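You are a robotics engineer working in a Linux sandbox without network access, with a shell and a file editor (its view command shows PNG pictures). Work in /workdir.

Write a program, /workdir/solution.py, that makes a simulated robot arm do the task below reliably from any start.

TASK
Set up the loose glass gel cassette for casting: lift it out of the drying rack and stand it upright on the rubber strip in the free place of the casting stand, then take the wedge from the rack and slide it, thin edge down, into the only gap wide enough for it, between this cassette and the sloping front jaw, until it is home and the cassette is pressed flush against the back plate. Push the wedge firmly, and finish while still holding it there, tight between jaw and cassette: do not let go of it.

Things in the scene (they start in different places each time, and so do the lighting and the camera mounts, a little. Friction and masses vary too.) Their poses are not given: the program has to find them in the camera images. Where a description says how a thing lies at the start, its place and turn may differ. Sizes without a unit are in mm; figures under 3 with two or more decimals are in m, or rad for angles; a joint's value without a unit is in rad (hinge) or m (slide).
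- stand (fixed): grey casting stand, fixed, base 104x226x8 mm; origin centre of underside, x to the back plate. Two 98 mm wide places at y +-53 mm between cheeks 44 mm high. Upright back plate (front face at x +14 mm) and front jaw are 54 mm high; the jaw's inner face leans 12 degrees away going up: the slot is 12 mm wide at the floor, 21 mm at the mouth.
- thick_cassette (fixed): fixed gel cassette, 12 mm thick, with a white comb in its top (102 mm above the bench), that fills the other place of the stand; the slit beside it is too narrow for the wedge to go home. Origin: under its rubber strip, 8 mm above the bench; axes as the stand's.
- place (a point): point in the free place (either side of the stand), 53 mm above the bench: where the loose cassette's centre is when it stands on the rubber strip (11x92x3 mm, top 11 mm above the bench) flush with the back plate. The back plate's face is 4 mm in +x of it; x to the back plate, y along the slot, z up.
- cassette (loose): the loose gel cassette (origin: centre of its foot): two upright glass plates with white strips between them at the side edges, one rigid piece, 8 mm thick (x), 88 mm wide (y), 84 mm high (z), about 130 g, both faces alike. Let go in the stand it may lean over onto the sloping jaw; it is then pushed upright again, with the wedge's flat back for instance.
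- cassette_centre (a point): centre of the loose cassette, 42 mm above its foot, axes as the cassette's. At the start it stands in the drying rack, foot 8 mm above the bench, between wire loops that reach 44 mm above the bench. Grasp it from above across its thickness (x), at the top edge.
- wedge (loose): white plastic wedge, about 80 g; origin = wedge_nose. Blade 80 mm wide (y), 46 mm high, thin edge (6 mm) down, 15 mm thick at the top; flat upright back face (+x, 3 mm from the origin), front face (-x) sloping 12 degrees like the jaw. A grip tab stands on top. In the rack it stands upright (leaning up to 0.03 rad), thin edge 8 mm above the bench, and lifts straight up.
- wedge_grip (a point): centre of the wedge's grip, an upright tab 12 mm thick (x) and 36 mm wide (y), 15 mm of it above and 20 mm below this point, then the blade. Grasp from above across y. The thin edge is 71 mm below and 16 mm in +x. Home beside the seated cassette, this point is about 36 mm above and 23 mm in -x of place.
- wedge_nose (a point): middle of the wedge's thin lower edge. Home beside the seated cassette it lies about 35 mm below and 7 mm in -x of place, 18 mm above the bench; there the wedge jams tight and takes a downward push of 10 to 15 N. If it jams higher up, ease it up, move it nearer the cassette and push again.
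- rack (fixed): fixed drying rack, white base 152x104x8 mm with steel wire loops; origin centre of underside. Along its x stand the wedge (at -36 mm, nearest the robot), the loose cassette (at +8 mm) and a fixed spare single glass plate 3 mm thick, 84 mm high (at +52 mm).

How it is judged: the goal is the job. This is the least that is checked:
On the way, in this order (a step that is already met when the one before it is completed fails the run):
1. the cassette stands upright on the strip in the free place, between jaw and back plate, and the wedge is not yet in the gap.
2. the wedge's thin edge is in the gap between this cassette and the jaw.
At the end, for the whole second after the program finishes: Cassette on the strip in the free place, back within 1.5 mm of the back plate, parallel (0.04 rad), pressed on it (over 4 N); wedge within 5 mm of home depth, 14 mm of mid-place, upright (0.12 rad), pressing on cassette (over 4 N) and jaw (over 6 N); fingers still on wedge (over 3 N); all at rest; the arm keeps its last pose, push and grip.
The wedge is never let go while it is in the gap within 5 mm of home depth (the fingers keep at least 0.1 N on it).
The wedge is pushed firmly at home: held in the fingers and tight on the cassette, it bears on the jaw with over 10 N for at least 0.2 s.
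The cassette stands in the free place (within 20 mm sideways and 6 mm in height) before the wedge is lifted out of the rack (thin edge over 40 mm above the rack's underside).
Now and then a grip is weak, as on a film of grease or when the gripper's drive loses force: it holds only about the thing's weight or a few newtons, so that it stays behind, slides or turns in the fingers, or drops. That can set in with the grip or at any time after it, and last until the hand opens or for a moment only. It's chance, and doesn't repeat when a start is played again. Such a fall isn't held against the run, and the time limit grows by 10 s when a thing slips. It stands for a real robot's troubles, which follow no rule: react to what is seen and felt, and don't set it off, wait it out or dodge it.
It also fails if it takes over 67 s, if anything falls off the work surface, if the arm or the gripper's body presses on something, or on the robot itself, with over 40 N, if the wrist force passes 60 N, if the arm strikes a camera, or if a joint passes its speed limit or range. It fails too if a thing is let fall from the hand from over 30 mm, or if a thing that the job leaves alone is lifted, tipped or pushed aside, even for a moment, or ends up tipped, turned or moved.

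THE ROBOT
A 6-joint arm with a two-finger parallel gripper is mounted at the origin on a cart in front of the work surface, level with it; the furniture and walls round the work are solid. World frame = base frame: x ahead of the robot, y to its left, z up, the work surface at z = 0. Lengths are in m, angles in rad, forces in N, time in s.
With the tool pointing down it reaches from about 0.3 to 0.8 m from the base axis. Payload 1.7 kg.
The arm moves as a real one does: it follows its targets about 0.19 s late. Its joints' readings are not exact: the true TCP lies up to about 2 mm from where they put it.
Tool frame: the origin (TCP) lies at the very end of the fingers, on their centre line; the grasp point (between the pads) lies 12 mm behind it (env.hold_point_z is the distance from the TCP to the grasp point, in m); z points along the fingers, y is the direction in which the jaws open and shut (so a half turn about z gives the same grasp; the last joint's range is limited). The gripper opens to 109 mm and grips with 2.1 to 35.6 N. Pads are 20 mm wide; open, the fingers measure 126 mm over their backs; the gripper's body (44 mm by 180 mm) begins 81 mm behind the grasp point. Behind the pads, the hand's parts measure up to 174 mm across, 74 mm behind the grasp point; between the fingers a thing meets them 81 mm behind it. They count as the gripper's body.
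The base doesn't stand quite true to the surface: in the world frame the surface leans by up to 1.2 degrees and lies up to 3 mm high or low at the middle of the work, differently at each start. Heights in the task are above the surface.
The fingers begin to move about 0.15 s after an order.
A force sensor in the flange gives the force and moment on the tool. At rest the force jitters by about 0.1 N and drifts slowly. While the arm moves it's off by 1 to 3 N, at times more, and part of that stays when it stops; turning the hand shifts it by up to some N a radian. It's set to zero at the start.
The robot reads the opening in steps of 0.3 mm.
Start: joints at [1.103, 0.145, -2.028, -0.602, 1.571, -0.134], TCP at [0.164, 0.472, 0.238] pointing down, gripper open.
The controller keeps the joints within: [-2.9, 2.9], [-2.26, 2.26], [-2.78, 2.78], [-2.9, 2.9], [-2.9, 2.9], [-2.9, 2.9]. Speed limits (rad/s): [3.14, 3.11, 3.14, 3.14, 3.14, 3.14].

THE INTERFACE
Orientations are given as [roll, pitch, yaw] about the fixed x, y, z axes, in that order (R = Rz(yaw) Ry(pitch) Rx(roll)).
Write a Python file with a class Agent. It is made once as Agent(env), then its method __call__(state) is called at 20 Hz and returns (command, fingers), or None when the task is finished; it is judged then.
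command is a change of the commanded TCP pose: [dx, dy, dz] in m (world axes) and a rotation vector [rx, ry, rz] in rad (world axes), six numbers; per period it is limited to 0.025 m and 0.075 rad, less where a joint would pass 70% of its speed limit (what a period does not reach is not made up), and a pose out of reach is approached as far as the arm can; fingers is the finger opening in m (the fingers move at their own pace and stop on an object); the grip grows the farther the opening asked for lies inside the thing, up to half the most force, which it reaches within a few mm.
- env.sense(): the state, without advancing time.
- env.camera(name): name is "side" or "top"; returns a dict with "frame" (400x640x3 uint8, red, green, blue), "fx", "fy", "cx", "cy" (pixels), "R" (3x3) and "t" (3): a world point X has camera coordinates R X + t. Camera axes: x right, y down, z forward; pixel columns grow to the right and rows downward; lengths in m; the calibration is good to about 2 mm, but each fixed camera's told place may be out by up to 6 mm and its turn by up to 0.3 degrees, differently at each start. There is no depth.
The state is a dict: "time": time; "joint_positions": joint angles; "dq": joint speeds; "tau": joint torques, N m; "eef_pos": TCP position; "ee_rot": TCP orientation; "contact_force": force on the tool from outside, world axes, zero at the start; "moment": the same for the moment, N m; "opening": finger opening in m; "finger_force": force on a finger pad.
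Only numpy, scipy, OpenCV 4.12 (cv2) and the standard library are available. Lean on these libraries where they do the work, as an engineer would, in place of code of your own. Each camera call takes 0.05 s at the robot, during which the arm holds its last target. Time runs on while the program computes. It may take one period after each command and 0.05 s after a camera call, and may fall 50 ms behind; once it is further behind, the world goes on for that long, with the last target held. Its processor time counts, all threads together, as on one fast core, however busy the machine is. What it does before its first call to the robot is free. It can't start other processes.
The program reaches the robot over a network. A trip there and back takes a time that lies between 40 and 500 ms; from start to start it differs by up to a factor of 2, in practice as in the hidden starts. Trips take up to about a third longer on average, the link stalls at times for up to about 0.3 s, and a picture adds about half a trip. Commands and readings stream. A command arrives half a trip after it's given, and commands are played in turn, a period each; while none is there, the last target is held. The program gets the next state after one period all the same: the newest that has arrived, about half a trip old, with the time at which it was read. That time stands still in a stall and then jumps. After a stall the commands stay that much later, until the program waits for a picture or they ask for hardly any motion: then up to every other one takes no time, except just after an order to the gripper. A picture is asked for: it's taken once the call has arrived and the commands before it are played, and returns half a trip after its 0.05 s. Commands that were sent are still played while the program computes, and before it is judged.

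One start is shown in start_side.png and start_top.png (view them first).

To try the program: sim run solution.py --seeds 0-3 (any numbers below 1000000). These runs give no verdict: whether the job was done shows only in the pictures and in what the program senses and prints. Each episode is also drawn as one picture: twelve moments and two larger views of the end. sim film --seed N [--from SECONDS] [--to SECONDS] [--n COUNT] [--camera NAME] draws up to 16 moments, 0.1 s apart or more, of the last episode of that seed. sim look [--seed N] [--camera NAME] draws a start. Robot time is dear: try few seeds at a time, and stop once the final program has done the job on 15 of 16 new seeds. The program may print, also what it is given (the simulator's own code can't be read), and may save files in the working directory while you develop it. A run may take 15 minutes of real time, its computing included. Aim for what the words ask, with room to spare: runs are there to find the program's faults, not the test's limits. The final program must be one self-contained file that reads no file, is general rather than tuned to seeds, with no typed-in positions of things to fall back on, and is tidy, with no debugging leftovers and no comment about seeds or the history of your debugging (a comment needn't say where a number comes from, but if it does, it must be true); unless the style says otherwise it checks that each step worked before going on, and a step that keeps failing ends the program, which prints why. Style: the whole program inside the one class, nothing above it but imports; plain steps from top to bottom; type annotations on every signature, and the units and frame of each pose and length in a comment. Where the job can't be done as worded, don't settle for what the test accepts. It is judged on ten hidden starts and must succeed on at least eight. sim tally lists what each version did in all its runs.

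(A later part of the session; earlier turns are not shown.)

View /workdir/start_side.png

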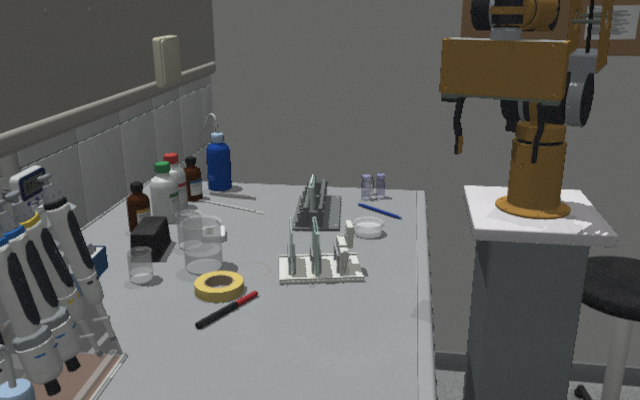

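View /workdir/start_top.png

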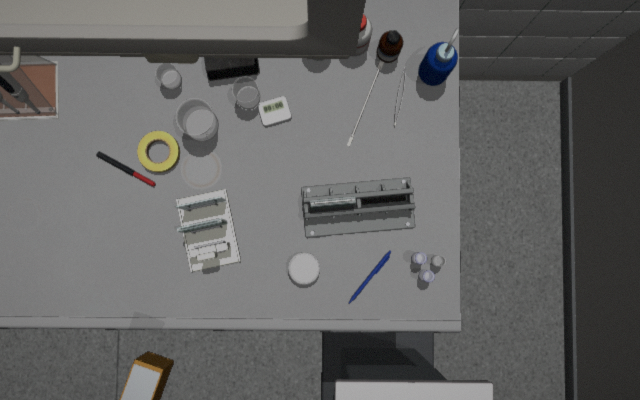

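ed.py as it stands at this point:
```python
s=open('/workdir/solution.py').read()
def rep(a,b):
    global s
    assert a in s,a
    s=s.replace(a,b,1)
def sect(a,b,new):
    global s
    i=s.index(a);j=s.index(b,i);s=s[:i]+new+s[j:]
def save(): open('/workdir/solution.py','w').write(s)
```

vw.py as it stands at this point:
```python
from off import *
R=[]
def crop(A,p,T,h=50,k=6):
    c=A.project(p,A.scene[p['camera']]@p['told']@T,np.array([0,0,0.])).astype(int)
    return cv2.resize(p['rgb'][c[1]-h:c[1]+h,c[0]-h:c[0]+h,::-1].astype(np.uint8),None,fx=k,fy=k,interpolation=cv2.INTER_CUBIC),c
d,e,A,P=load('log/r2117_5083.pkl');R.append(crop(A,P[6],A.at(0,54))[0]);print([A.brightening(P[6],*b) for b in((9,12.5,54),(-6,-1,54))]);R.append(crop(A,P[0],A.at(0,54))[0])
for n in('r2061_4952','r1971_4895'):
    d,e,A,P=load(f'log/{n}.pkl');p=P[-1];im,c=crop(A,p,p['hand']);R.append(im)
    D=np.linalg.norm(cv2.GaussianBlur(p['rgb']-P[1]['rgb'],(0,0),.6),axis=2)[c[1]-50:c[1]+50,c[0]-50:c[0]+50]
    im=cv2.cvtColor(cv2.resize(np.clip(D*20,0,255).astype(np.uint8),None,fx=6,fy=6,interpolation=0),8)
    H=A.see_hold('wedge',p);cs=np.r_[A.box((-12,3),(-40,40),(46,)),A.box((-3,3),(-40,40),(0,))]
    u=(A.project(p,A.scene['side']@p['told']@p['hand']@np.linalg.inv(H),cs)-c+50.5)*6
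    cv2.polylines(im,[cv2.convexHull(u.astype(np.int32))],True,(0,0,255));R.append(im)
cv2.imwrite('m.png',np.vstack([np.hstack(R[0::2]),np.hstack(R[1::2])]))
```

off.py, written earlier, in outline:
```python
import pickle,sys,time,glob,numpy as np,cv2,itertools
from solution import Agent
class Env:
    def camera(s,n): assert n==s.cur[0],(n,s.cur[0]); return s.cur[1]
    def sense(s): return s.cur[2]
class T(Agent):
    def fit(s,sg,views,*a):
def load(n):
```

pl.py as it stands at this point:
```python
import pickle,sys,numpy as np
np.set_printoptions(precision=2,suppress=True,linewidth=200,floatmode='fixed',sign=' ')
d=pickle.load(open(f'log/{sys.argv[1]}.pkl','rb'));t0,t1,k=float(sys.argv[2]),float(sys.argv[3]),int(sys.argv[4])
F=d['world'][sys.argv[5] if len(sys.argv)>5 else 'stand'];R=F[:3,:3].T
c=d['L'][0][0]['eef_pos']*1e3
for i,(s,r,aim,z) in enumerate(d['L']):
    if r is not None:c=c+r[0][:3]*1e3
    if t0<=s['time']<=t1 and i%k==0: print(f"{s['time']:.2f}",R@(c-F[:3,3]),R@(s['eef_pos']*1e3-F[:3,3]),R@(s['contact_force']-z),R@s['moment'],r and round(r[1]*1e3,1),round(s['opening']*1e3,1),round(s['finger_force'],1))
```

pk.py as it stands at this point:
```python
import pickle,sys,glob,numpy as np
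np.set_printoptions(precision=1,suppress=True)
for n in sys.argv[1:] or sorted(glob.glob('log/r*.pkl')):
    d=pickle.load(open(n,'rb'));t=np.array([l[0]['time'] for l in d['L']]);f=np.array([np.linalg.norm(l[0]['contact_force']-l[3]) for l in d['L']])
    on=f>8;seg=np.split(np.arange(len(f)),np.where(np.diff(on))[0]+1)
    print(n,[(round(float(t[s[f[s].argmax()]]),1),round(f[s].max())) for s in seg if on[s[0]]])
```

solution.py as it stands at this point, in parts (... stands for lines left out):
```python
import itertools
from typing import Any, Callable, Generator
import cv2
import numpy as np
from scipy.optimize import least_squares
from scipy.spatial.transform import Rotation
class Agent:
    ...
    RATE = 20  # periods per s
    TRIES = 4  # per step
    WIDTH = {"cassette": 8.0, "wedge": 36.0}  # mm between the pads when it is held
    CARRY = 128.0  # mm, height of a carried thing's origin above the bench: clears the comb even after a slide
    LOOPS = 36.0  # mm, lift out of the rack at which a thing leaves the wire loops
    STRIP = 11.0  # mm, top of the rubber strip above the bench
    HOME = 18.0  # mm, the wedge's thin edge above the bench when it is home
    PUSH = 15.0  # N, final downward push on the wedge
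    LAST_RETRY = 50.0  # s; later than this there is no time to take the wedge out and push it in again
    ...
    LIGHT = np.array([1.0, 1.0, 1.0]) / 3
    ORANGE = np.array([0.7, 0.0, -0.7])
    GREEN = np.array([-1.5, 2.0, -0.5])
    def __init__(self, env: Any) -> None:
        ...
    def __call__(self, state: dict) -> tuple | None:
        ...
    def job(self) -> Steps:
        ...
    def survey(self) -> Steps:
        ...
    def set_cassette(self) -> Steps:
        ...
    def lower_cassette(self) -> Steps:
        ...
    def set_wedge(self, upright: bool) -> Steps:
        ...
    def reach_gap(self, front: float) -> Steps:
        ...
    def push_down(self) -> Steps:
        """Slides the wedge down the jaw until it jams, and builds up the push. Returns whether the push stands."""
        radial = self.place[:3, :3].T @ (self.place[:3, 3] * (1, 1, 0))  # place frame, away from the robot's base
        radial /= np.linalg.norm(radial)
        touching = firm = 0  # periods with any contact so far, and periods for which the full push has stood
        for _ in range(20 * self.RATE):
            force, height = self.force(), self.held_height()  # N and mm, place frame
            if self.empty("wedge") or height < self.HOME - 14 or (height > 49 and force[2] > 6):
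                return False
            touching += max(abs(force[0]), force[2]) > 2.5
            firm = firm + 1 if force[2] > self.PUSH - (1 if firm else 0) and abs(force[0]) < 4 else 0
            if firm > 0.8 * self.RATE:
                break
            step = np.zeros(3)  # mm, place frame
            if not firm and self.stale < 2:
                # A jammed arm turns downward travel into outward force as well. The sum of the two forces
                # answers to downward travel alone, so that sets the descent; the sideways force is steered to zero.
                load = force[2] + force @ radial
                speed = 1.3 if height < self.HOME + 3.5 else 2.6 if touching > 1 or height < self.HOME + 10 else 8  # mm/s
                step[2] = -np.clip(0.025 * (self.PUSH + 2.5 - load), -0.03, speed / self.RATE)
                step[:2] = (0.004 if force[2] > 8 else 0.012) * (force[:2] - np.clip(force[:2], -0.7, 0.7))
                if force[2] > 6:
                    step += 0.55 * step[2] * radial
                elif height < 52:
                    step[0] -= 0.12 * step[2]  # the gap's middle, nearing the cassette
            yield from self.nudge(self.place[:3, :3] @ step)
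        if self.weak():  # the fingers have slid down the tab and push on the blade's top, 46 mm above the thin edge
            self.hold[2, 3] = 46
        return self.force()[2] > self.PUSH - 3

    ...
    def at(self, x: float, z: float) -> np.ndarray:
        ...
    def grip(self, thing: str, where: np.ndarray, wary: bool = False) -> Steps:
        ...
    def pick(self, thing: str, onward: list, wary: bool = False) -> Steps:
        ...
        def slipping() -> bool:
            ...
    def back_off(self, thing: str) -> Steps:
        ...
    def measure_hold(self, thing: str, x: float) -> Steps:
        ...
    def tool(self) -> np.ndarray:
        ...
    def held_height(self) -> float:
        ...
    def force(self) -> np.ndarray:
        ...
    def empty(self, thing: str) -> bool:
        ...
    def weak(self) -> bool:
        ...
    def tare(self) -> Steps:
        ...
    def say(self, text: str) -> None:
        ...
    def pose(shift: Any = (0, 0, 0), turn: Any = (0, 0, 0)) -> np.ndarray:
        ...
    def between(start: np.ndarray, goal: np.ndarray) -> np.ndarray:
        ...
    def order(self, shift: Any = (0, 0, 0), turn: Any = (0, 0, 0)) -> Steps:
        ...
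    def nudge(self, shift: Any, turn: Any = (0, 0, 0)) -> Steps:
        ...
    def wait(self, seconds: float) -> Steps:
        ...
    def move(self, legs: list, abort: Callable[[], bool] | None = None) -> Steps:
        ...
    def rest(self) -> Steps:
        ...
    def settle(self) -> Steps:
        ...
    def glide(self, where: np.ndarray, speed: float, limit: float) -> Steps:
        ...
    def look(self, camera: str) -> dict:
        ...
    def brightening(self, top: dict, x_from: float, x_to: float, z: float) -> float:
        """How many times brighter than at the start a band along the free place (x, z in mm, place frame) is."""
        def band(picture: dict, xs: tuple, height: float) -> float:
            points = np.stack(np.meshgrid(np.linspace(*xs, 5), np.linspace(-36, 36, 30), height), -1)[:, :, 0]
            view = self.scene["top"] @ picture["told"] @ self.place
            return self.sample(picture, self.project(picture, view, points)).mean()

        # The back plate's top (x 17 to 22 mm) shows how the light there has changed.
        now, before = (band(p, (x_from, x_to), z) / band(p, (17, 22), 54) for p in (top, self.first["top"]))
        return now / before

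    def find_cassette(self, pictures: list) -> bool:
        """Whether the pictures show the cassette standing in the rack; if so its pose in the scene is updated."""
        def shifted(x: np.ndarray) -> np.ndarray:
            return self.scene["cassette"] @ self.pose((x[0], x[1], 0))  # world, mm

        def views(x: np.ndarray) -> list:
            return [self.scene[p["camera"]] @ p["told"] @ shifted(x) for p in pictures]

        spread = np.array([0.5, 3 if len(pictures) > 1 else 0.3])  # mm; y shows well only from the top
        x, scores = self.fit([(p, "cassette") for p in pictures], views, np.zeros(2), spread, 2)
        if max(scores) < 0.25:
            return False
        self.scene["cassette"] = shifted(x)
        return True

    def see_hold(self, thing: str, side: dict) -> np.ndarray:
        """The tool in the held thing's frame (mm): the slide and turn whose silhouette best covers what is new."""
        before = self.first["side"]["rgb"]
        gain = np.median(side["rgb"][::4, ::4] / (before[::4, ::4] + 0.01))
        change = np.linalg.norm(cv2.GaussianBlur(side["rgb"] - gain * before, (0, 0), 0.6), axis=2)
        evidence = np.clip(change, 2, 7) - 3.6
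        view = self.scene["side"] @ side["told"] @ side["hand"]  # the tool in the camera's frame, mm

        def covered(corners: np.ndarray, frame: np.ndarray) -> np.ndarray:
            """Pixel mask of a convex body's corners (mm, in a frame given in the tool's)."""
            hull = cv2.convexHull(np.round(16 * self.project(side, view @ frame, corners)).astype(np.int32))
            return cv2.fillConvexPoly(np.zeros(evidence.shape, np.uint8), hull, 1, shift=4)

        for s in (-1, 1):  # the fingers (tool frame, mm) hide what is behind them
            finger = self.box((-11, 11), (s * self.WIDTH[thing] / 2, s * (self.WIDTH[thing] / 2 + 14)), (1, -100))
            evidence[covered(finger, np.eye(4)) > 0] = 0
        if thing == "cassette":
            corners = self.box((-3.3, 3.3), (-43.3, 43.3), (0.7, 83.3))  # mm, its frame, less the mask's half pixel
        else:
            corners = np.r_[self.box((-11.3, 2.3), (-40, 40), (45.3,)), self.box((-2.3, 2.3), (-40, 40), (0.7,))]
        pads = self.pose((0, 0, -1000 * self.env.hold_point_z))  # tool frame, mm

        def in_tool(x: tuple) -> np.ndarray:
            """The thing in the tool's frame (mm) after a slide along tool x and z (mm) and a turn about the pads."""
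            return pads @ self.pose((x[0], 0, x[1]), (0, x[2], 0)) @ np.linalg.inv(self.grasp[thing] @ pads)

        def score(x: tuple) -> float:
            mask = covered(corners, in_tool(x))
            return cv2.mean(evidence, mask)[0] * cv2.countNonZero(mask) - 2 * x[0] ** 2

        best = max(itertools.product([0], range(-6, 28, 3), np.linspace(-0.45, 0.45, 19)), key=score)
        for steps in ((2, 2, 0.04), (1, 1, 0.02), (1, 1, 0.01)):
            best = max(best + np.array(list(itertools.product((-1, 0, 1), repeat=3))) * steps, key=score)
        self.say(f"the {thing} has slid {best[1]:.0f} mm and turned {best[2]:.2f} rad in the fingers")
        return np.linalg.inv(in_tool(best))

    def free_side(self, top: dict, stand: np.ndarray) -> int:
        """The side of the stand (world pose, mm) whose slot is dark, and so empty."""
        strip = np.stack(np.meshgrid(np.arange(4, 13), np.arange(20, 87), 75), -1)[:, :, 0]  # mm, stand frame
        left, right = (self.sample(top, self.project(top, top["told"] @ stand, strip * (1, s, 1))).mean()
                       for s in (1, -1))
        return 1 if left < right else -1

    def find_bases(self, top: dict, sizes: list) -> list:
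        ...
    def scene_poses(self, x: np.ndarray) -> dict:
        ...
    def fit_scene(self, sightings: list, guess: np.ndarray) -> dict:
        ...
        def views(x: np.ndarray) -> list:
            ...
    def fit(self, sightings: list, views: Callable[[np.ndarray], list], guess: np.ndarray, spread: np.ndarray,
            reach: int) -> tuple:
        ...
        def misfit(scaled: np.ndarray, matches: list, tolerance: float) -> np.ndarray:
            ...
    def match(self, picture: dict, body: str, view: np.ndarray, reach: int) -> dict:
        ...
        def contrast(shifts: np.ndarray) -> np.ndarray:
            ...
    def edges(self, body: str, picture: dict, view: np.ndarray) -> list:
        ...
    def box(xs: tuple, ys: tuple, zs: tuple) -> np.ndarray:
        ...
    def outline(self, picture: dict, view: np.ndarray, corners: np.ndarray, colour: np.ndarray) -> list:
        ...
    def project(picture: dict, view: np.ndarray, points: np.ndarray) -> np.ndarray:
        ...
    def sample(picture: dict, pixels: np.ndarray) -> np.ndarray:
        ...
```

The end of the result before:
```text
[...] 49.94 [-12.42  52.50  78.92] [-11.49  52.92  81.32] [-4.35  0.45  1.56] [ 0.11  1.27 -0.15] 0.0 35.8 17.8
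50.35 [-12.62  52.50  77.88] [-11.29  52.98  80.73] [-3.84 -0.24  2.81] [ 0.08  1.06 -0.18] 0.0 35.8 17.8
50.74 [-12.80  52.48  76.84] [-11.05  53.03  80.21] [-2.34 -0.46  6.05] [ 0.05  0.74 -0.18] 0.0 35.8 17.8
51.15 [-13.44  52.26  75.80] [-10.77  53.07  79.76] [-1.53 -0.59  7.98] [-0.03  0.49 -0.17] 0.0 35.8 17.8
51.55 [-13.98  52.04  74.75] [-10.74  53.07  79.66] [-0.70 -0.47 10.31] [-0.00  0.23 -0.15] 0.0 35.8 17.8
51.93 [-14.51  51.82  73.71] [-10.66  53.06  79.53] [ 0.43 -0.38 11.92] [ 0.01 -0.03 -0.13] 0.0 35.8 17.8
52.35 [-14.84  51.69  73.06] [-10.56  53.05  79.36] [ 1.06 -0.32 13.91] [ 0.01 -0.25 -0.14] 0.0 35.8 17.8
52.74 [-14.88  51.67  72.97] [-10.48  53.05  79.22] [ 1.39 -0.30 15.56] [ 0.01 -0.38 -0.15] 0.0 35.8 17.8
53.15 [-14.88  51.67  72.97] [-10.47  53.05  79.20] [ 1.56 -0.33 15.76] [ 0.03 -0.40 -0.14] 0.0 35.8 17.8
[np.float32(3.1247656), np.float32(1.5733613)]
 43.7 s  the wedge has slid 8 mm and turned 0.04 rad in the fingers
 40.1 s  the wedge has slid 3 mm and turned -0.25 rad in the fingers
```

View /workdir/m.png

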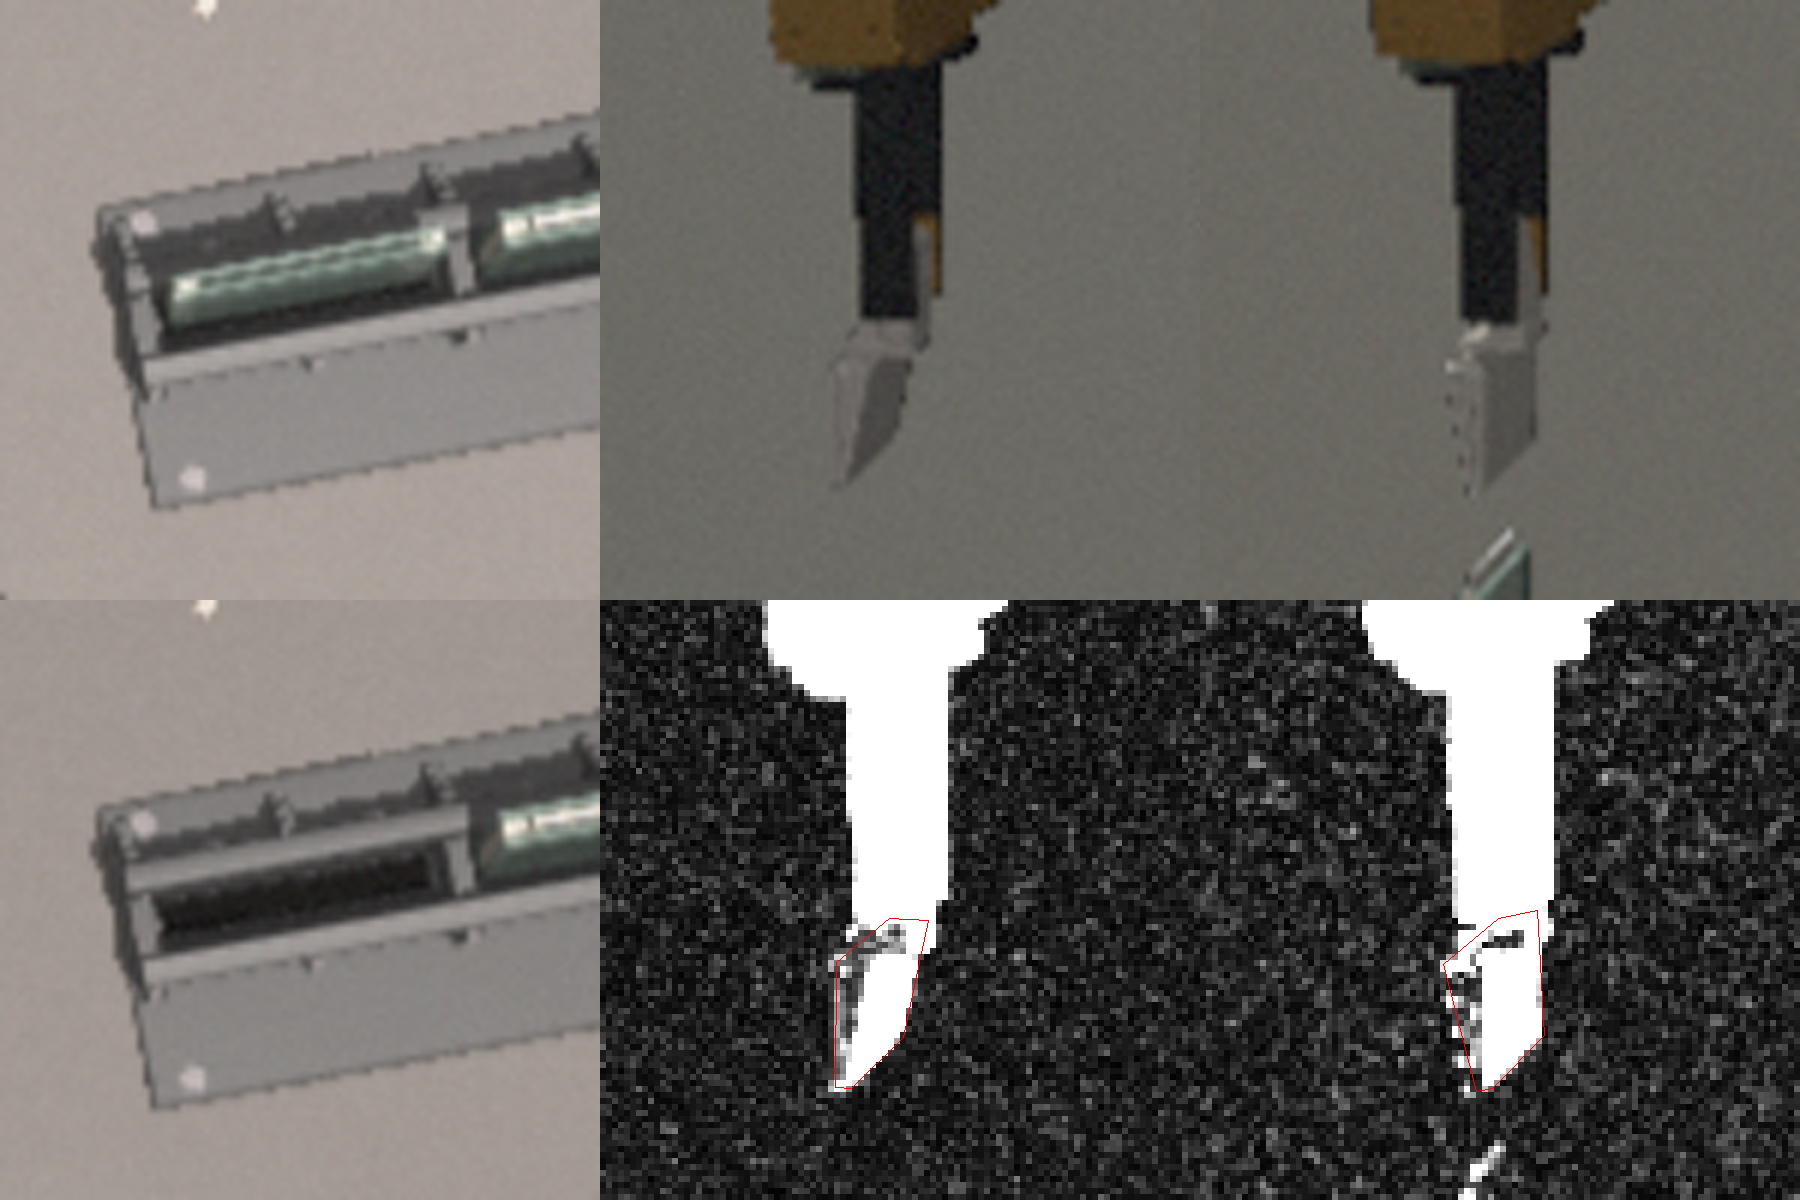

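```bash
cd /workdir; python3 - <<'E'
from ed import *
sect("        def band(picture","    def find_cassette",'''        band = np.stack(np.meshgrid(np.linspace(x_from, x_to, 5), np.linspace(-36, 36, 30), z), -1)[:, :, 0]
        pixels = self.project(top, self.scene["top"] @ top["told"] @ self.place, band)
        return self.sample(top, pixels).mean() / self.sample(self.first["top"], pixels).mean()

''')
sect("        def in_tool(x: tuple)","    def free_side",'''        def in_tool(x: tuple) -> np.ndarray:
            """The thing in the tool's frame (mm) after a slide along tool z (mm) and a turn about the pads (rad)."""
            return pads @ self.pose((0, 0, x[0]), (0, x[1], 0)) @ np.linalg.inv(self.grasp[thing] @ pads)

        def score(x: tuple) -> float:
            mask = covered(corners, in_tool(x))
            return cv2.mean(evidence, mask)[0] * cv2.countNonZero(mask)

        best = max(itertools.product(range(-6, 28, 3), np.linspace(-0.45, 0.45, 19)), key=score)
        best = max(best + np.array(list(itertools.product(range(-4, 5), repeat=2))) * (0.7, 0.012), key=score)
        self.say(f"the {thing} has slid {best[0]:.0f} mm and turned {best[1]:.2f} rad in the fingers")
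        return np.linalg.inv(in_tool(best))

''')
rep("evidence = np.clip(change, 2, 7) - 3.6","noise = np.median(change[::4, ::4])\n        evidence = np.clip(change / noise, 1.2, 3.5) - 2  # positive where something new is seen")
rep("""                speed = 1.3 if height < self.HOME + 3.5 else 2.6 if touching > 1 or height < self.HOME + 10 else 8  # mm/s
                step[2] = -np.clip(0.025 * (self.PUSH + 2.5 - load), -0.03, speed / self.RATE)""","""                speed = 2.2 if touching > 1 or height < self.HOME + 8 else 9  # mm/s
                step[2] = -np.clip(0.016 * (self.PUSH + 3 - load), -0.03, speed / self.RATE) if touching > 1 else -speed / self.RATE""")
rep("step += 0.55 * step[2] * radial","step += 0.85 * step[2] * radial")
rep("""                step[2] = -np.clip(0.016 * (self.PUSH + 3 - load), -0.03, speed / self.RATE) if touching > 1 else -speed / self.RATE""","""                step[2] = -speed / self.RATE
                if touching > 1:
                    step[2] = np.clip(0.016 * (load - self.PUSH - 3), step[2], 0.03)""")
save()
E
python3 vw.py; cat > t3.py <<'E'
from off import *
for n in sorted(glob.glob('old/r*.pkl')):
    d,e,A,P=load(n)
    if len(P)>10:
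        A.grasp['wedge']=A.pose((-16.5+1.3,0,50))@A.pose(turn=(np.pi,0,0));A.see_hold('wedge',P[-5 if n.endswith('4748.pkl') else -4])
d,e,A,P=load('log/r1971_4895.pkl');A.see_hold('cassette',P[6])
for n in sorted(glob.glob('log/r*.pkl')):
    d,e,A,P=load(n);p=[p for p in P[6:] if p['camera']=='top'][0];print(n,np.array([A.brightening(p,*b) for b in((9,12.5,54),(-6,-1,54),(-7,1,64))]))
E
python3 t3.py
```

```text
[np.float32(2.174378), np.float32(1.0948284)]
 43.7 s  the wedge has slid 8 mm and turned 0.00 rad in the fingers
 40.1 s  the wedge has slid 2 mm and turned -0.25 rad in the fingers
 52.8 s  the wedge has slid 1 mm and turned 0.06 rad in the fingers
 39.9 s  the wedge has slid 0 mm and turned 0.01 rad in the fingers
 47.3 s  the wedge has slid -2 mm and turned 0.03 rad in the fingers
 42.3 s  the wedge has slid 1 mm and turned 0.01 rad in the fingers
 38.2 s  the wedge has slid -0 mm and turned 0.04 rad in the fingers
 39.6 s  the wedge has slid -6 mm and turned 0.09 rad in the fingers
 46.6 s  the wedge has slid -2 mm and turned 0.00 rad in the fingers
 40.1 s  the cassette has slid 10 mm and turned -0.19 rad in the fingers
log/r1774_5047.pkl [2.83 1.08 1.21]
log/r1884_4892.pkl [1.9  1.23 1.41]
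log/r1922_5145.pkl [2.6  0.95 1.22]
log/r1971_4895.pkl [2.3  0.86 1.04]
log/r1982_4998.pkl [2.27 1.13 1.28]
log/r2061_4952.pkl [1.82 1.07 1.11]
log/r2068_5057.pkl [2.48 0.89 1.19]
log/r2102_4898.pkl [3.1 0.9 1. ]
log/r2117_5083.pkl [2.17 1.09 1.31]
log/r2129_4835.pkl [1.87 1.02 1.12]
```

```bash
cd /workdir; python3 - <<'E'
from ed import *
rep("""            firm = firm + 1 if force[2] > self.PUSH - (1 if firm else 0) and abs(force[0]) < 4 else 0
""","""            push = self.PUSH + np.clip(4 * (height - self.HOME - 2.5), 0, 7)  # N; more while it stands high, to seat it
            firm = firm + 1 if force[2] > push - (1 if firm else 0) and abs(force[0]) < 4 else 0
""")
rep("0.016 * (load - self.PUSH - 3)","0.016 * (load - push - 3)")
save()
E
cat > f2.py <<'E'

_L = Agent
class Agent(_L):
    """cassette dropped leaning; wedge dropped in the gap"""
    n=0
    def lower_cassette(s):
        yield from s.settle(); yield from s.tare()
        yield from s.glide(s.at(8,22),20,4)
        yield from s.move([(s.at(8,20)@s.pose(turn=(0,-.13,0))@s.hold,10)]); yield from s.rest()
        s.say('FAULT drop'); s.opening=30; yield from s.wait(.3); s.opening=0;s.opening=30
        return False
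    def push_down(s):
        s.n+=1
        if s.n==1:
            yield from s.glide(s.at(0,42),15,4); s.say('FAULT drop'); s.opening=50; yield from s.wait(.6)
            yield from s.move([(s.pose((0,0,25))@s.aim,100)]); s.opening=0; yield from s.wait(.8)
        return (yield from _L.push_down(s))
E
cat > f3.py <<'E'

_L = Agent
class Agent(_L):
    """cassette: weak reading once; wedge: stays behind once"""
    k=0; t0=None
    def grip(s,thing,where,wary=False):
        yield from _L.grip(s,thing,where,wary); s.k+=1; s.t0=len(s.L)
    def weak(s):
        return (s.k==1 and 4<len(s.L)-s.t0<16) or _L.weak(s)
    def fault(s,r):
        if r is not None and s.k==3 and 3<len(s.L)-s.t0<10: return r[0],.039
        return r
E
cat solution.py logtail.py f2.py > dev.py; sim run dev.py --seeds 17 | grep -v drawn; cat solution.py logtail.py f3.py > dev.py; sim run dev.py --seeds 18 | grep -v drawn; ls -t pics | head -3; ls -t log | head -2
```

```text
seed 17: ran (48.8 s, 0.39 s of it while the program computed)
  peaks (forces smoothed over 0.04 s; joint_speed as a share of its limit): {'wrist_N': 21.52, 'joint_speed': 0.43}
  printed:
      6.7 s  the free place is the right one
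     17.3 s  FAULT drop
     21.1 s  the cassette is in its place, leaning on the jaw
     32.5 s  FAULT drop
     34.5 s  the wedge slipped out of the fingers
     37.6 s  the wedge has dropped into the gap; gripping it there
     47.1 s  done: the wedge is +2.1 mm from home and takes 18.8 N
    log r2091_4765 [ 3.8 -0.3 20.1]
1 run
seed 18: ran (53.13 s, 0.4 s of it while the program computed)
  peaks (forces smoothed over 0.04 s; joint_speed as a share of its limit): {'wrist_N': 34.53, 'joint_speed': 0.62}
  printed:
      6.5 s  the free place is the right one
     10.0 s  the grip on the cassette is weak; setting it back to grip anew
     23.9 s  the cassette touched down +0.0 mm from where the strip was seen
     27.2 s  the cassette is in its place, upright
     31.2 s  the wedge slipped out of the fingers
     33.0 s  the wedge is not in the gap; feeling for it in the rack
     51.7 s  done: the wedge is +0.7 mm from home and takes 17.5 N
    log r2136_4994 [ 3.8 -0.1 18.7]
1 run
film_30_18.png
film_29_17.png
film_28_16.png
r2136_4994.pkl
r2091_4765.pkl
```

```bash
cd /workdir; python3 pk.py log/r2136_4994.pkl log/r2091_4765.pkl; python3 pl.py r2136_4994 9 13.5 3 rack; python3 - <<'E'
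from off import *
d,e,A,P=load('log/r2091_4765.pkl');R=[]
for p in [P[0]]+P[6:]:
    print(np.array([A.brightening(p,*b) for b in((9,12.5,54),(-6,-1,54),(-7,1,64))]))
    c=A.project(p,A.scene['top']@p['told']@A.at(0,54),np.zeros(3)).astype(int)
    R.append(cv2.resize(p['rgb'][c[1]-40:c[1]+40,c[0]-45:c[0]+45,::-1].astype(np.uint8),None,fx=6,fy=6,interpolation=cv2.INTER_CUBIC))
cv2.imwrite('m.png',np.hstack(R))
E
```

View /workdir/m.png

```text
log/r2136_4994.pkl [(11.7, 18), (24.2, 11), (30.0, 9), (48.9, 36)]
log/r2091_4765.pkl [(45.2, 22)]
9.07 [  7.59   3.11  63.78] [  7.82   3.45  64.55] [-0.09  0.05  0.06] [-0.01  0.01  0.04] 0.0 10.5 0.0
9.22 [  7.59   3.11  70.98] [  7.81   3.44  64.53] [-0.10 -0.05 -0.05] [-0.02  0.03  0.04] 0.0 7.9 17.8
9.37 [  7.59   3.11  83.07] [  7.82   3.44  64.54] [-0.00 -0.03 -0.28] [-0.02  0.03  0.04] 0.0 7.9 17.8
9.52 [  7.59   3.11  83.07] [  7.56   3.33  65.61] [ 0.28 -0.47 -1.71] [-0.00 -0.02  0.06] 0.0 7.9 17.8
9.67 [  7.59   3.11  83.07] [  7.02   3.01  77.12] [ 0.20  0.34 -1.10] [-0.02  0.01  0.02] 0.0 7.9 17.8
9.82 [  7.59   3.11  83.07] [  6.96   2.98  82.57] [-0.25  0.49 -1.68] [-0.00  0.01  0.02] 0.0 7.9 17.8
9.97 [  7.59   3.11  83.07] [  7.08   3.03  82.73] [-0.52  0.10 -1.08] [ 0.01  0.01  0.03] 0.0 7.9 17.8
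10.12 [  7.59   3.11  82.31] [  7.45   3.16  83.06] [ 0.05  0.04 -0.00] [ 0.01  0.01  0.02] 0.0 7.9 17.8
10.27 [  7.59   3.11  80.03] [  7.61   3.22  83.19] [-0.06 -0.08 -0.26] [-0.02  0.01  0.02] 0.0 7.9 17.8
10.42 [  7.59   3.11  77.75] [  7.67   3.25  83.25] [-0.12 -0.06 -0.25] [-0.01  0.01  0.03] 0.0 7.9 17.8
10.57 [  7.59   3.11  75.47] [  7.64   3.33  83.26] [ 0.13 -0.05 -0.20] [ 0.01 -0.02  0.03] 0.0 7.9 17.8
10.72 [  7.59   3.11  73.19] [  8.28   3.58  82.29] [-0.27  0.47  0.22] [-0.01  0.14  0.00] 0.0 7.9 17.8
10.88 [  7.59   3.11  70.91] [  8.31   3.64  78.40] [-0.11 -0.20  1.11] [-0.03  0.17  0.01] 0.0 7.9 17.8
11.03 [  7.59   3.11  68.63] [  8.42   3.75  75.62] [-1.32 -0.25  0.36] [-0.04  0.46 -0.02] 0.0 7.9 17.8
11.16 [  7.58   3.12  66.35] [  8.52   3.89  73.55] [-3.30 -0.61  1.12] [-0.04  0.82 -0.03] 0.0 7.9 17.8
11.32 [  7.56   3.12  64.07] [  8.44   3.84  70.91] [-2.44 -0.11  1.08] [-0.04  0.62 -0.03] 0.0 7.9 17.8
11.47 [  7.56   3.13  63.31] [  8.36   3.79  68.68] [-1.39  0.33  0.83] [-0.05  0.36 -0.04] 30.0 7.9 17.8
11.62 [  7.56   3.13  63.31] [  8.72   3.90  67.12] [-8.20 -4.60 12.73] [-0.69  1.87 -0.07] 30.0 7.9 17.9
11.78 [  7.56   3.13  63.31] [  8.78   3.93  66.01] [ 0.36 -0.23  1.72] [-0.01  0.02  0.03] 30.0 13.3 0.0
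11.92 [  7.59   3.11  63.78] [  8.29   3.75  64.49] [ 0.29  0.13  0.92] [-0.01  0.01  0.03] 30.0 28.4 0.0
12.07 [  7.59   3.11  63.78] [  7.91   3.62  64.13] [ 0.04 -0.40  1.12] [-0.00  0.02  0.02] 30.0 30.0 0.0
12.21 [  7.59   3.11  63.78] [  7.88   3.59  64.09] [-0.05 -0.49  1.14] [-0.01  0.00  0.02] 30.0 30.0 0.0
12.35 [  7.59   3.11  63.78] [  7.88   3.60  64.10] [ 0.01 -0.33  1.07] [ 0.01  0.02  0.04] 30.0 30.0 0.0
12.52 [  7.54   3.29  64.41] [  7.91   3.54  64.10] [-0.24 -0.26  1.11] [-0.01  0.02  0.01] 30.0 30.0 0.0
12.68 [  7.54   3.29  64.41] [  7.90   3.53  64.09] [-0.13 -0.10  1.42] [-0.01  0.03  0.02] 30.0 30.0 0.0
12.82 [  7.54   3.29  64.41] [  7.93   3.45  64.09] [-0.15 -0.22  1.37] [-0.02  0.01  0.02] 30.0 30.0 0.0
12.97 [  7.54   3.29  64.41] [  7.93   3.46  64.10] [-0.03 -0.41  1.28] [-0.01  0.03  0.04] 30.0 30.0 0.0
13.12 [  7.54   3.29  64.41] [  8.05   3.49  64.47] [-0.18  0.03  0.05] [-0.03  0.03  0.01] 0.0 30.0 0.0
13.27 [  7.54   3.29  64.41] [  8.32   3.59  65.34] [-0.03  0.02 -0.17] [-0.00  0.02  0.03] 0.0 30.0 0.0
13.36 [  7.54   3.29  64.41] [  8.37   3.55  65.53] [-0.14 -0.05  0.03] [-0.03  0.00  0.01] 0.0 26.6 0.0
[1. 1. 1.]
[1.09 1.67 1.78]
[2.03 3.27 3.48]
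```

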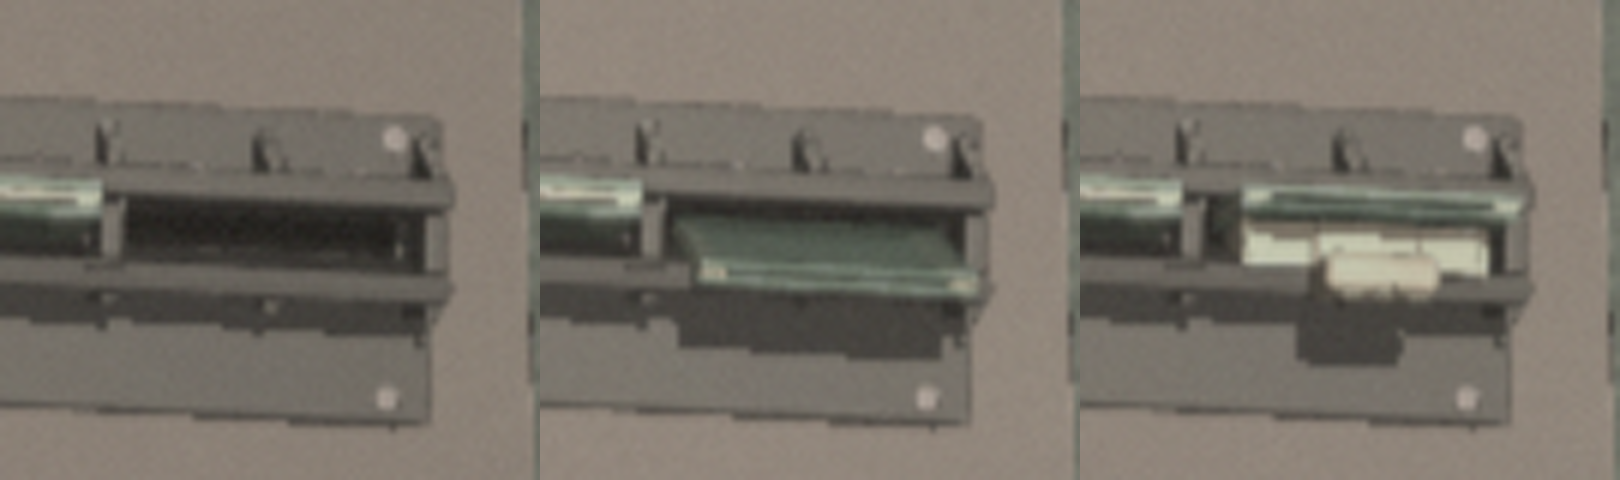

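```bash
cd /workdir; python3 pl.py r2136_4994 46 51.5 2
```

```text
46.02 [-12.71 -53.52  74.72] [-13.07 -52.98  79.56] [ 2.48 -0.09  1.24] [ 0.00 -0.63 -0.01] 0.0 35.8 17.8
46.20 [-12.57 -53.52  74.16] [-12.89 -52.99  78.02] [ 3.71 -0.21  2.70] [ 0.02 -0.90  0.02] 0.0 35.8 17.8
46.30 [-12.46 -53.52  73.94] [-12.78 -52.97  77.28] [ 4.46  0.35  2.87] [-0.01 -1.08  0.04] 0.0 35.8 17.8
46.39 [-12.33 -53.52  73.72] [-12.71 -53.02  76.56] [ 5.41  0.81  2.71] [ 0.02 -1.26  0.03] 0.0 35.8 17.8
46.49 [-12.18 -53.52  73.50] [-12.59 -53.05  75.82] [ 6.09  1.14  3.22] [ 0.01 -1.41  0.04] 0.0 35.8 17.8
46.58 [-12.02 -53.52  73.28] [-12.56 -53.07  75.34] [ 6.35  0.43  3.90] [-0.00 -1.43 -0.03] 0.0 35.8 17.8
46.69 [-11.86 -53.52  73.06] [-12.50 -53.07  75.05] [ 6.42 -0.01  4.18] [-0.02 -1.43 -0.04] 0.0 35.8 17.8
46.78 [-11.69 -53.52  72.84] [-12.43 -53.05  74.83] [ 6.23  0.04  3.95] [-0.04 -1.39 -0.06] 0.0 35.8 17.8
46.88 [-11.52 -53.52  72.62] [-12.36 -53.05  74.54] [ 6.75  0.19  4.03] [-0.01 -1.40 -0.03] 0.0 35.8 17.8
46.99 [-11.36 -53.52  72.40] [-12.27 -53.04  74.18] [ 6.40  0.29  3.68] [-0.02 -1.38 -0.04] 0.0 35.8 17.8
47.09 [-11.21 -53.52  72.18] [-12.19 -53.03  73.92] [ 5.45  0.34  3.61] [-0.01 -1.28 -0.05] 0.0 35.8 17.8
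47.20 [-11.07 -53.52  71.96] [-12.11 -53.02  73.59] [ 5.55  0.15  3.90] [-0.02 -1.22 -0.06] 0.0 35.8 17.8
47.29 [-10.95 -53.52  71.74] [-12.04 -53.01  73.34] [ 4.34  0.00  3.91] [-0.03 -1.13 -0.02] 0.0 35.8 17.8
47.38 [-10.83 -53.52  71.52] [-11.98 -53.01  73.10] [ 4.52  0.21  3.83] [-0.02 -1.11 -0.01] 0.0 35.8 17.8
47.49 [-10.75 -53.52  71.30] [-11.88 -53.15  72.65] [ 3.12  0.35  2.58] [ 0.10 -0.87 -0.02] 0.0 35.8 17.8
47.60 [-10.67 -53.52  71.08] [-11.71 -53.24  72.26] [ 2.40  0.39  2.74] [ 0.05 -0.70 -0.04] 0.0 35.8 17.8
47.68 [-10.61 -53.52  70.86] [-11.59 -53.24  72.01] [ 2.02  0.53  2.34] [ 0.02 -0.60 -0.05] 0.0 35.8 17.8
47.78 [-10.56 -53.52  70.64] [-11.46 -53.25  71.75] [ 1.54  0.45  2.17] [-0.00 -0.51 -0.04] 0.0 35.8 17.8
47.89 [-10.51 -53.52  70.42] [-11.35 -53.22  71.50] [ 1.50  0.55  2.29] [ 0.01 -0.45 -0.05] 0.0 35.8 17.8
48.00 [-10.46 -53.52  70.20] [-11.27 -53.22  71.24] [ 1.60 -0.32  1.96] [ 0.00 -0.42 -0.08] 0.0 35.8 17.8
48.09 [-10.44 -53.52  69.98] [-11.15 -53.20  71.11] [ 0.60 -0.29  1.74] [-0.02 -0.22 -0.08] 0.0 35.8 17.8
48.19 [-10.41 -53.52  69.76] [-11.10 -53.20  70.91] [-0.30 -0.54  2.23] [-0.04 -0.05 -0.05] 0.0 35.8 17.8
48.29 [-10.41 -53.52  69.54] [-11.08 -53.19  70.74] [-2.52 -0.53  3.87] [-0.05  0.39 -0.02] 0.0 35.8 17.8
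48.40 [-10.60 -53.54  69.32] [-11.07 -53.18  70.59] [-6.18 -0.88  6.88] [-0.10  1.07 -0.01] 0.0 35.8 17.8
48.49 [-10.84 -53.58  69.10] [-11.08 -53.17  70.45] [-8.88 -0.83  9.51] [-0.11  1.58 -0.01] 0.0 35.8 17.8
48.59 [-11.11 -53.63  68.88] [-11.08 -53.16  70.32] [-12.12  -1.08  12.24] [-0.17  2.19  0.00] 0.0 35.8 17.8
48.70 [-11.41 -53.68  68.67] [-11.06 -53.15  70.26] [-17.29  -1.88  16.35] [-0.27  3.13  0.01] 0.0 35.8 17.8
48.79 [-11.74 -53.74  68.45] [-11.02 -53.16  70.25] [-20.03  -2.34  18.36] [-0.35  3.73 -0.16] 0.0 35.8 17.8
48.89 [-12.11 -53.80  68.23] [-10.99 -53.16  70.22] [-25.22  -2.98  22.42] [-0.49  4.74 -0.16] 0.0 35.8 17.8
48.99 [-12.49 -53.86  68.01] [-10.99 -53.16  70.22] [-25.14  -2.82  22.18] [-0.51  4.80 -0.18] 0.0 35.8 17.8
49.10 [-12.86 -53.92  67.80] [-10.99 -53.15  70.19] [-22.32  -2.55  20.25] [-0.42  4.32 -0.18] 0.0 35.8 17.8
49.20 [-13.21 -53.97  67.58] [-11.01 -53.15  70.13] [-21.05  -2.25  19.52] [-0.37  4.04 -0.15] 0.0 35.8 17.8
49.30 [-13.54 -54.03  67.36] [-11.01 -53.15  70.11] [-18.85  -1.83  18.34] [-0.31  3.63 -0.17] 0.0 35.8 17.8
49.40 [-13.84 -54.08  67.14] [-11.05 -53.15  70.00] [-15.98  -1.39  15.16] [-0.21  3.00 -0.16] 0.0 35.8 17.8
49.49 [-14.13 -54.13  66.93] [-11.06 -53.16  69.96] [-13.65  -0.84  14.01] [-0.18  2.59 -0.17] 0.0 35.8 17.8
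49.60 [-14.41 -54.17  66.71] [-11.07 -53.16  69.92] [-11.54  -0.70  12.76] [-0.11  2.18 -0.16] 0.0 35.8 17.8
49.68 [-14.67 -54.22  66.49] [-11.09 -53.16  69.87] [-10.07  -0.70  12.01] [-0.06  1.88 -0.15] 0.0 35.8 17.8
49.78 [-14.91 -54.26  66.27] [-11.10 -53.15  69.83] [-8.57 -0.44 10.69] [-0.02  1.59 -0.15] 0.0 35.8 17.8
49.81 [-15.15 -54.30  66.06] [-11.09 -53.16  69.82] [-7.78 -0.61 10.45] [-0.02  1.53 -0.15] 0.0 35.8 17.8
49.98 [-15.38 -54.35  65.84] [-11.12 -53.16  69.74] [-5.76 -0.16  9.72] [ 0.02  1.16 -0.15] 0.0 35.8 17.8
50.10 [-15.59 -54.39  65.62] [-11.12 -53.16  69.71] [-4.45 -0.28  9.59] [ 0.06  0.91 -0.16] 0.0 35.8 17.8
50.20 [-15.81 -54.44  65.41] [-11.11 -53.16  69.71] [-4.48 -0.06 10.03] [ 0.03  0.90 -0.17] 0.0 35.8 17.8
50.29 [-16.02 -54.48  65.19] [-11.11 -53.18  69.70] [-4.47  0.24 10.47] [ 0.03  0.88 -0.16] 0.0 35.8 17.8
50.39 [-16.23 -54.52  64.97] [-11.10 -53.17  69.69] [-4.13  0.37 10.98] [ 0.04  0.86 -0.18] 0.0 35.8 17.8
50.49 [-16.43 -54.57  64.75] [-11.09 -53.17  69.69] [-3.47  0.18 11.66] [ 0.03  0.81 -0.16] 0.0 35.8 17.8
50.59 [-16.63 -54.61  64.54] [-11.08 -53.17  69.69] [-3.38  0.13 12.70] [ 0.03  0.81 -0.16] 0.0 35.8 17.8
50.69 [-16.84 -54.66  64.32] [-11.08 -53.17  69.68] [-3.51  0.56 13.63] [ 0.03  0.81 -0.16] 0.0 35.8 17.8
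50.80 [-17.04 -54.70  64.10] [-11.07 -53.17  69.68] [-3.13  0.54 14.18] [ 0.04  0.78 -0.19] 0.0 35.8 17.8
50.89 [-17.14 -54.72  64.00] [-11.06 -53.17  69.67] [-3.13  0.50 15.41] [ 0.04  0.81 -0.17] 0.0 35.8 17.8
50.99 [-17.14 -54.72  64.00] [-11.06 -53.18  69.66] [-3.36  1.62 16.41] [ 0.24  0.88 -0.12] 0.0 35.8 17.8
51.09 [-17.14 -54.72  64.00] [-11.04 -53.18  69.66] [-3.37  1.75 16.79] [ 0.31  0.87 -0.18] 0.0 35.8 17.8
51.19 [-17.14 -54.72  64.00] [-11.03 -53.17  69.65] [-3.40  1.65 17.56] [ 0.35  0.88 -0.13] 0.0 35.8 17.8
51.29 [-17.14 -54.72  64.00] [-11.04 -53.18  69.64] [-3.26  1.78 17.46] [ 0.34  0.86 -0.15] 0.0 35.8 17.8
51.39 [-17.14 -54.72  64.00] [-11.03 -53.19  69.65] [-3.07  1.67 17.53] [ 0.33  0.85 -0.15] 0.0 35.8 17.8
51.50 [-17.14 -54.72  64.00] [-11.04 -53.18  69.65] [-2.90  1.79 17.63] [ 0.34  0.82 -0.15] 0.0 35.8 17.8
```

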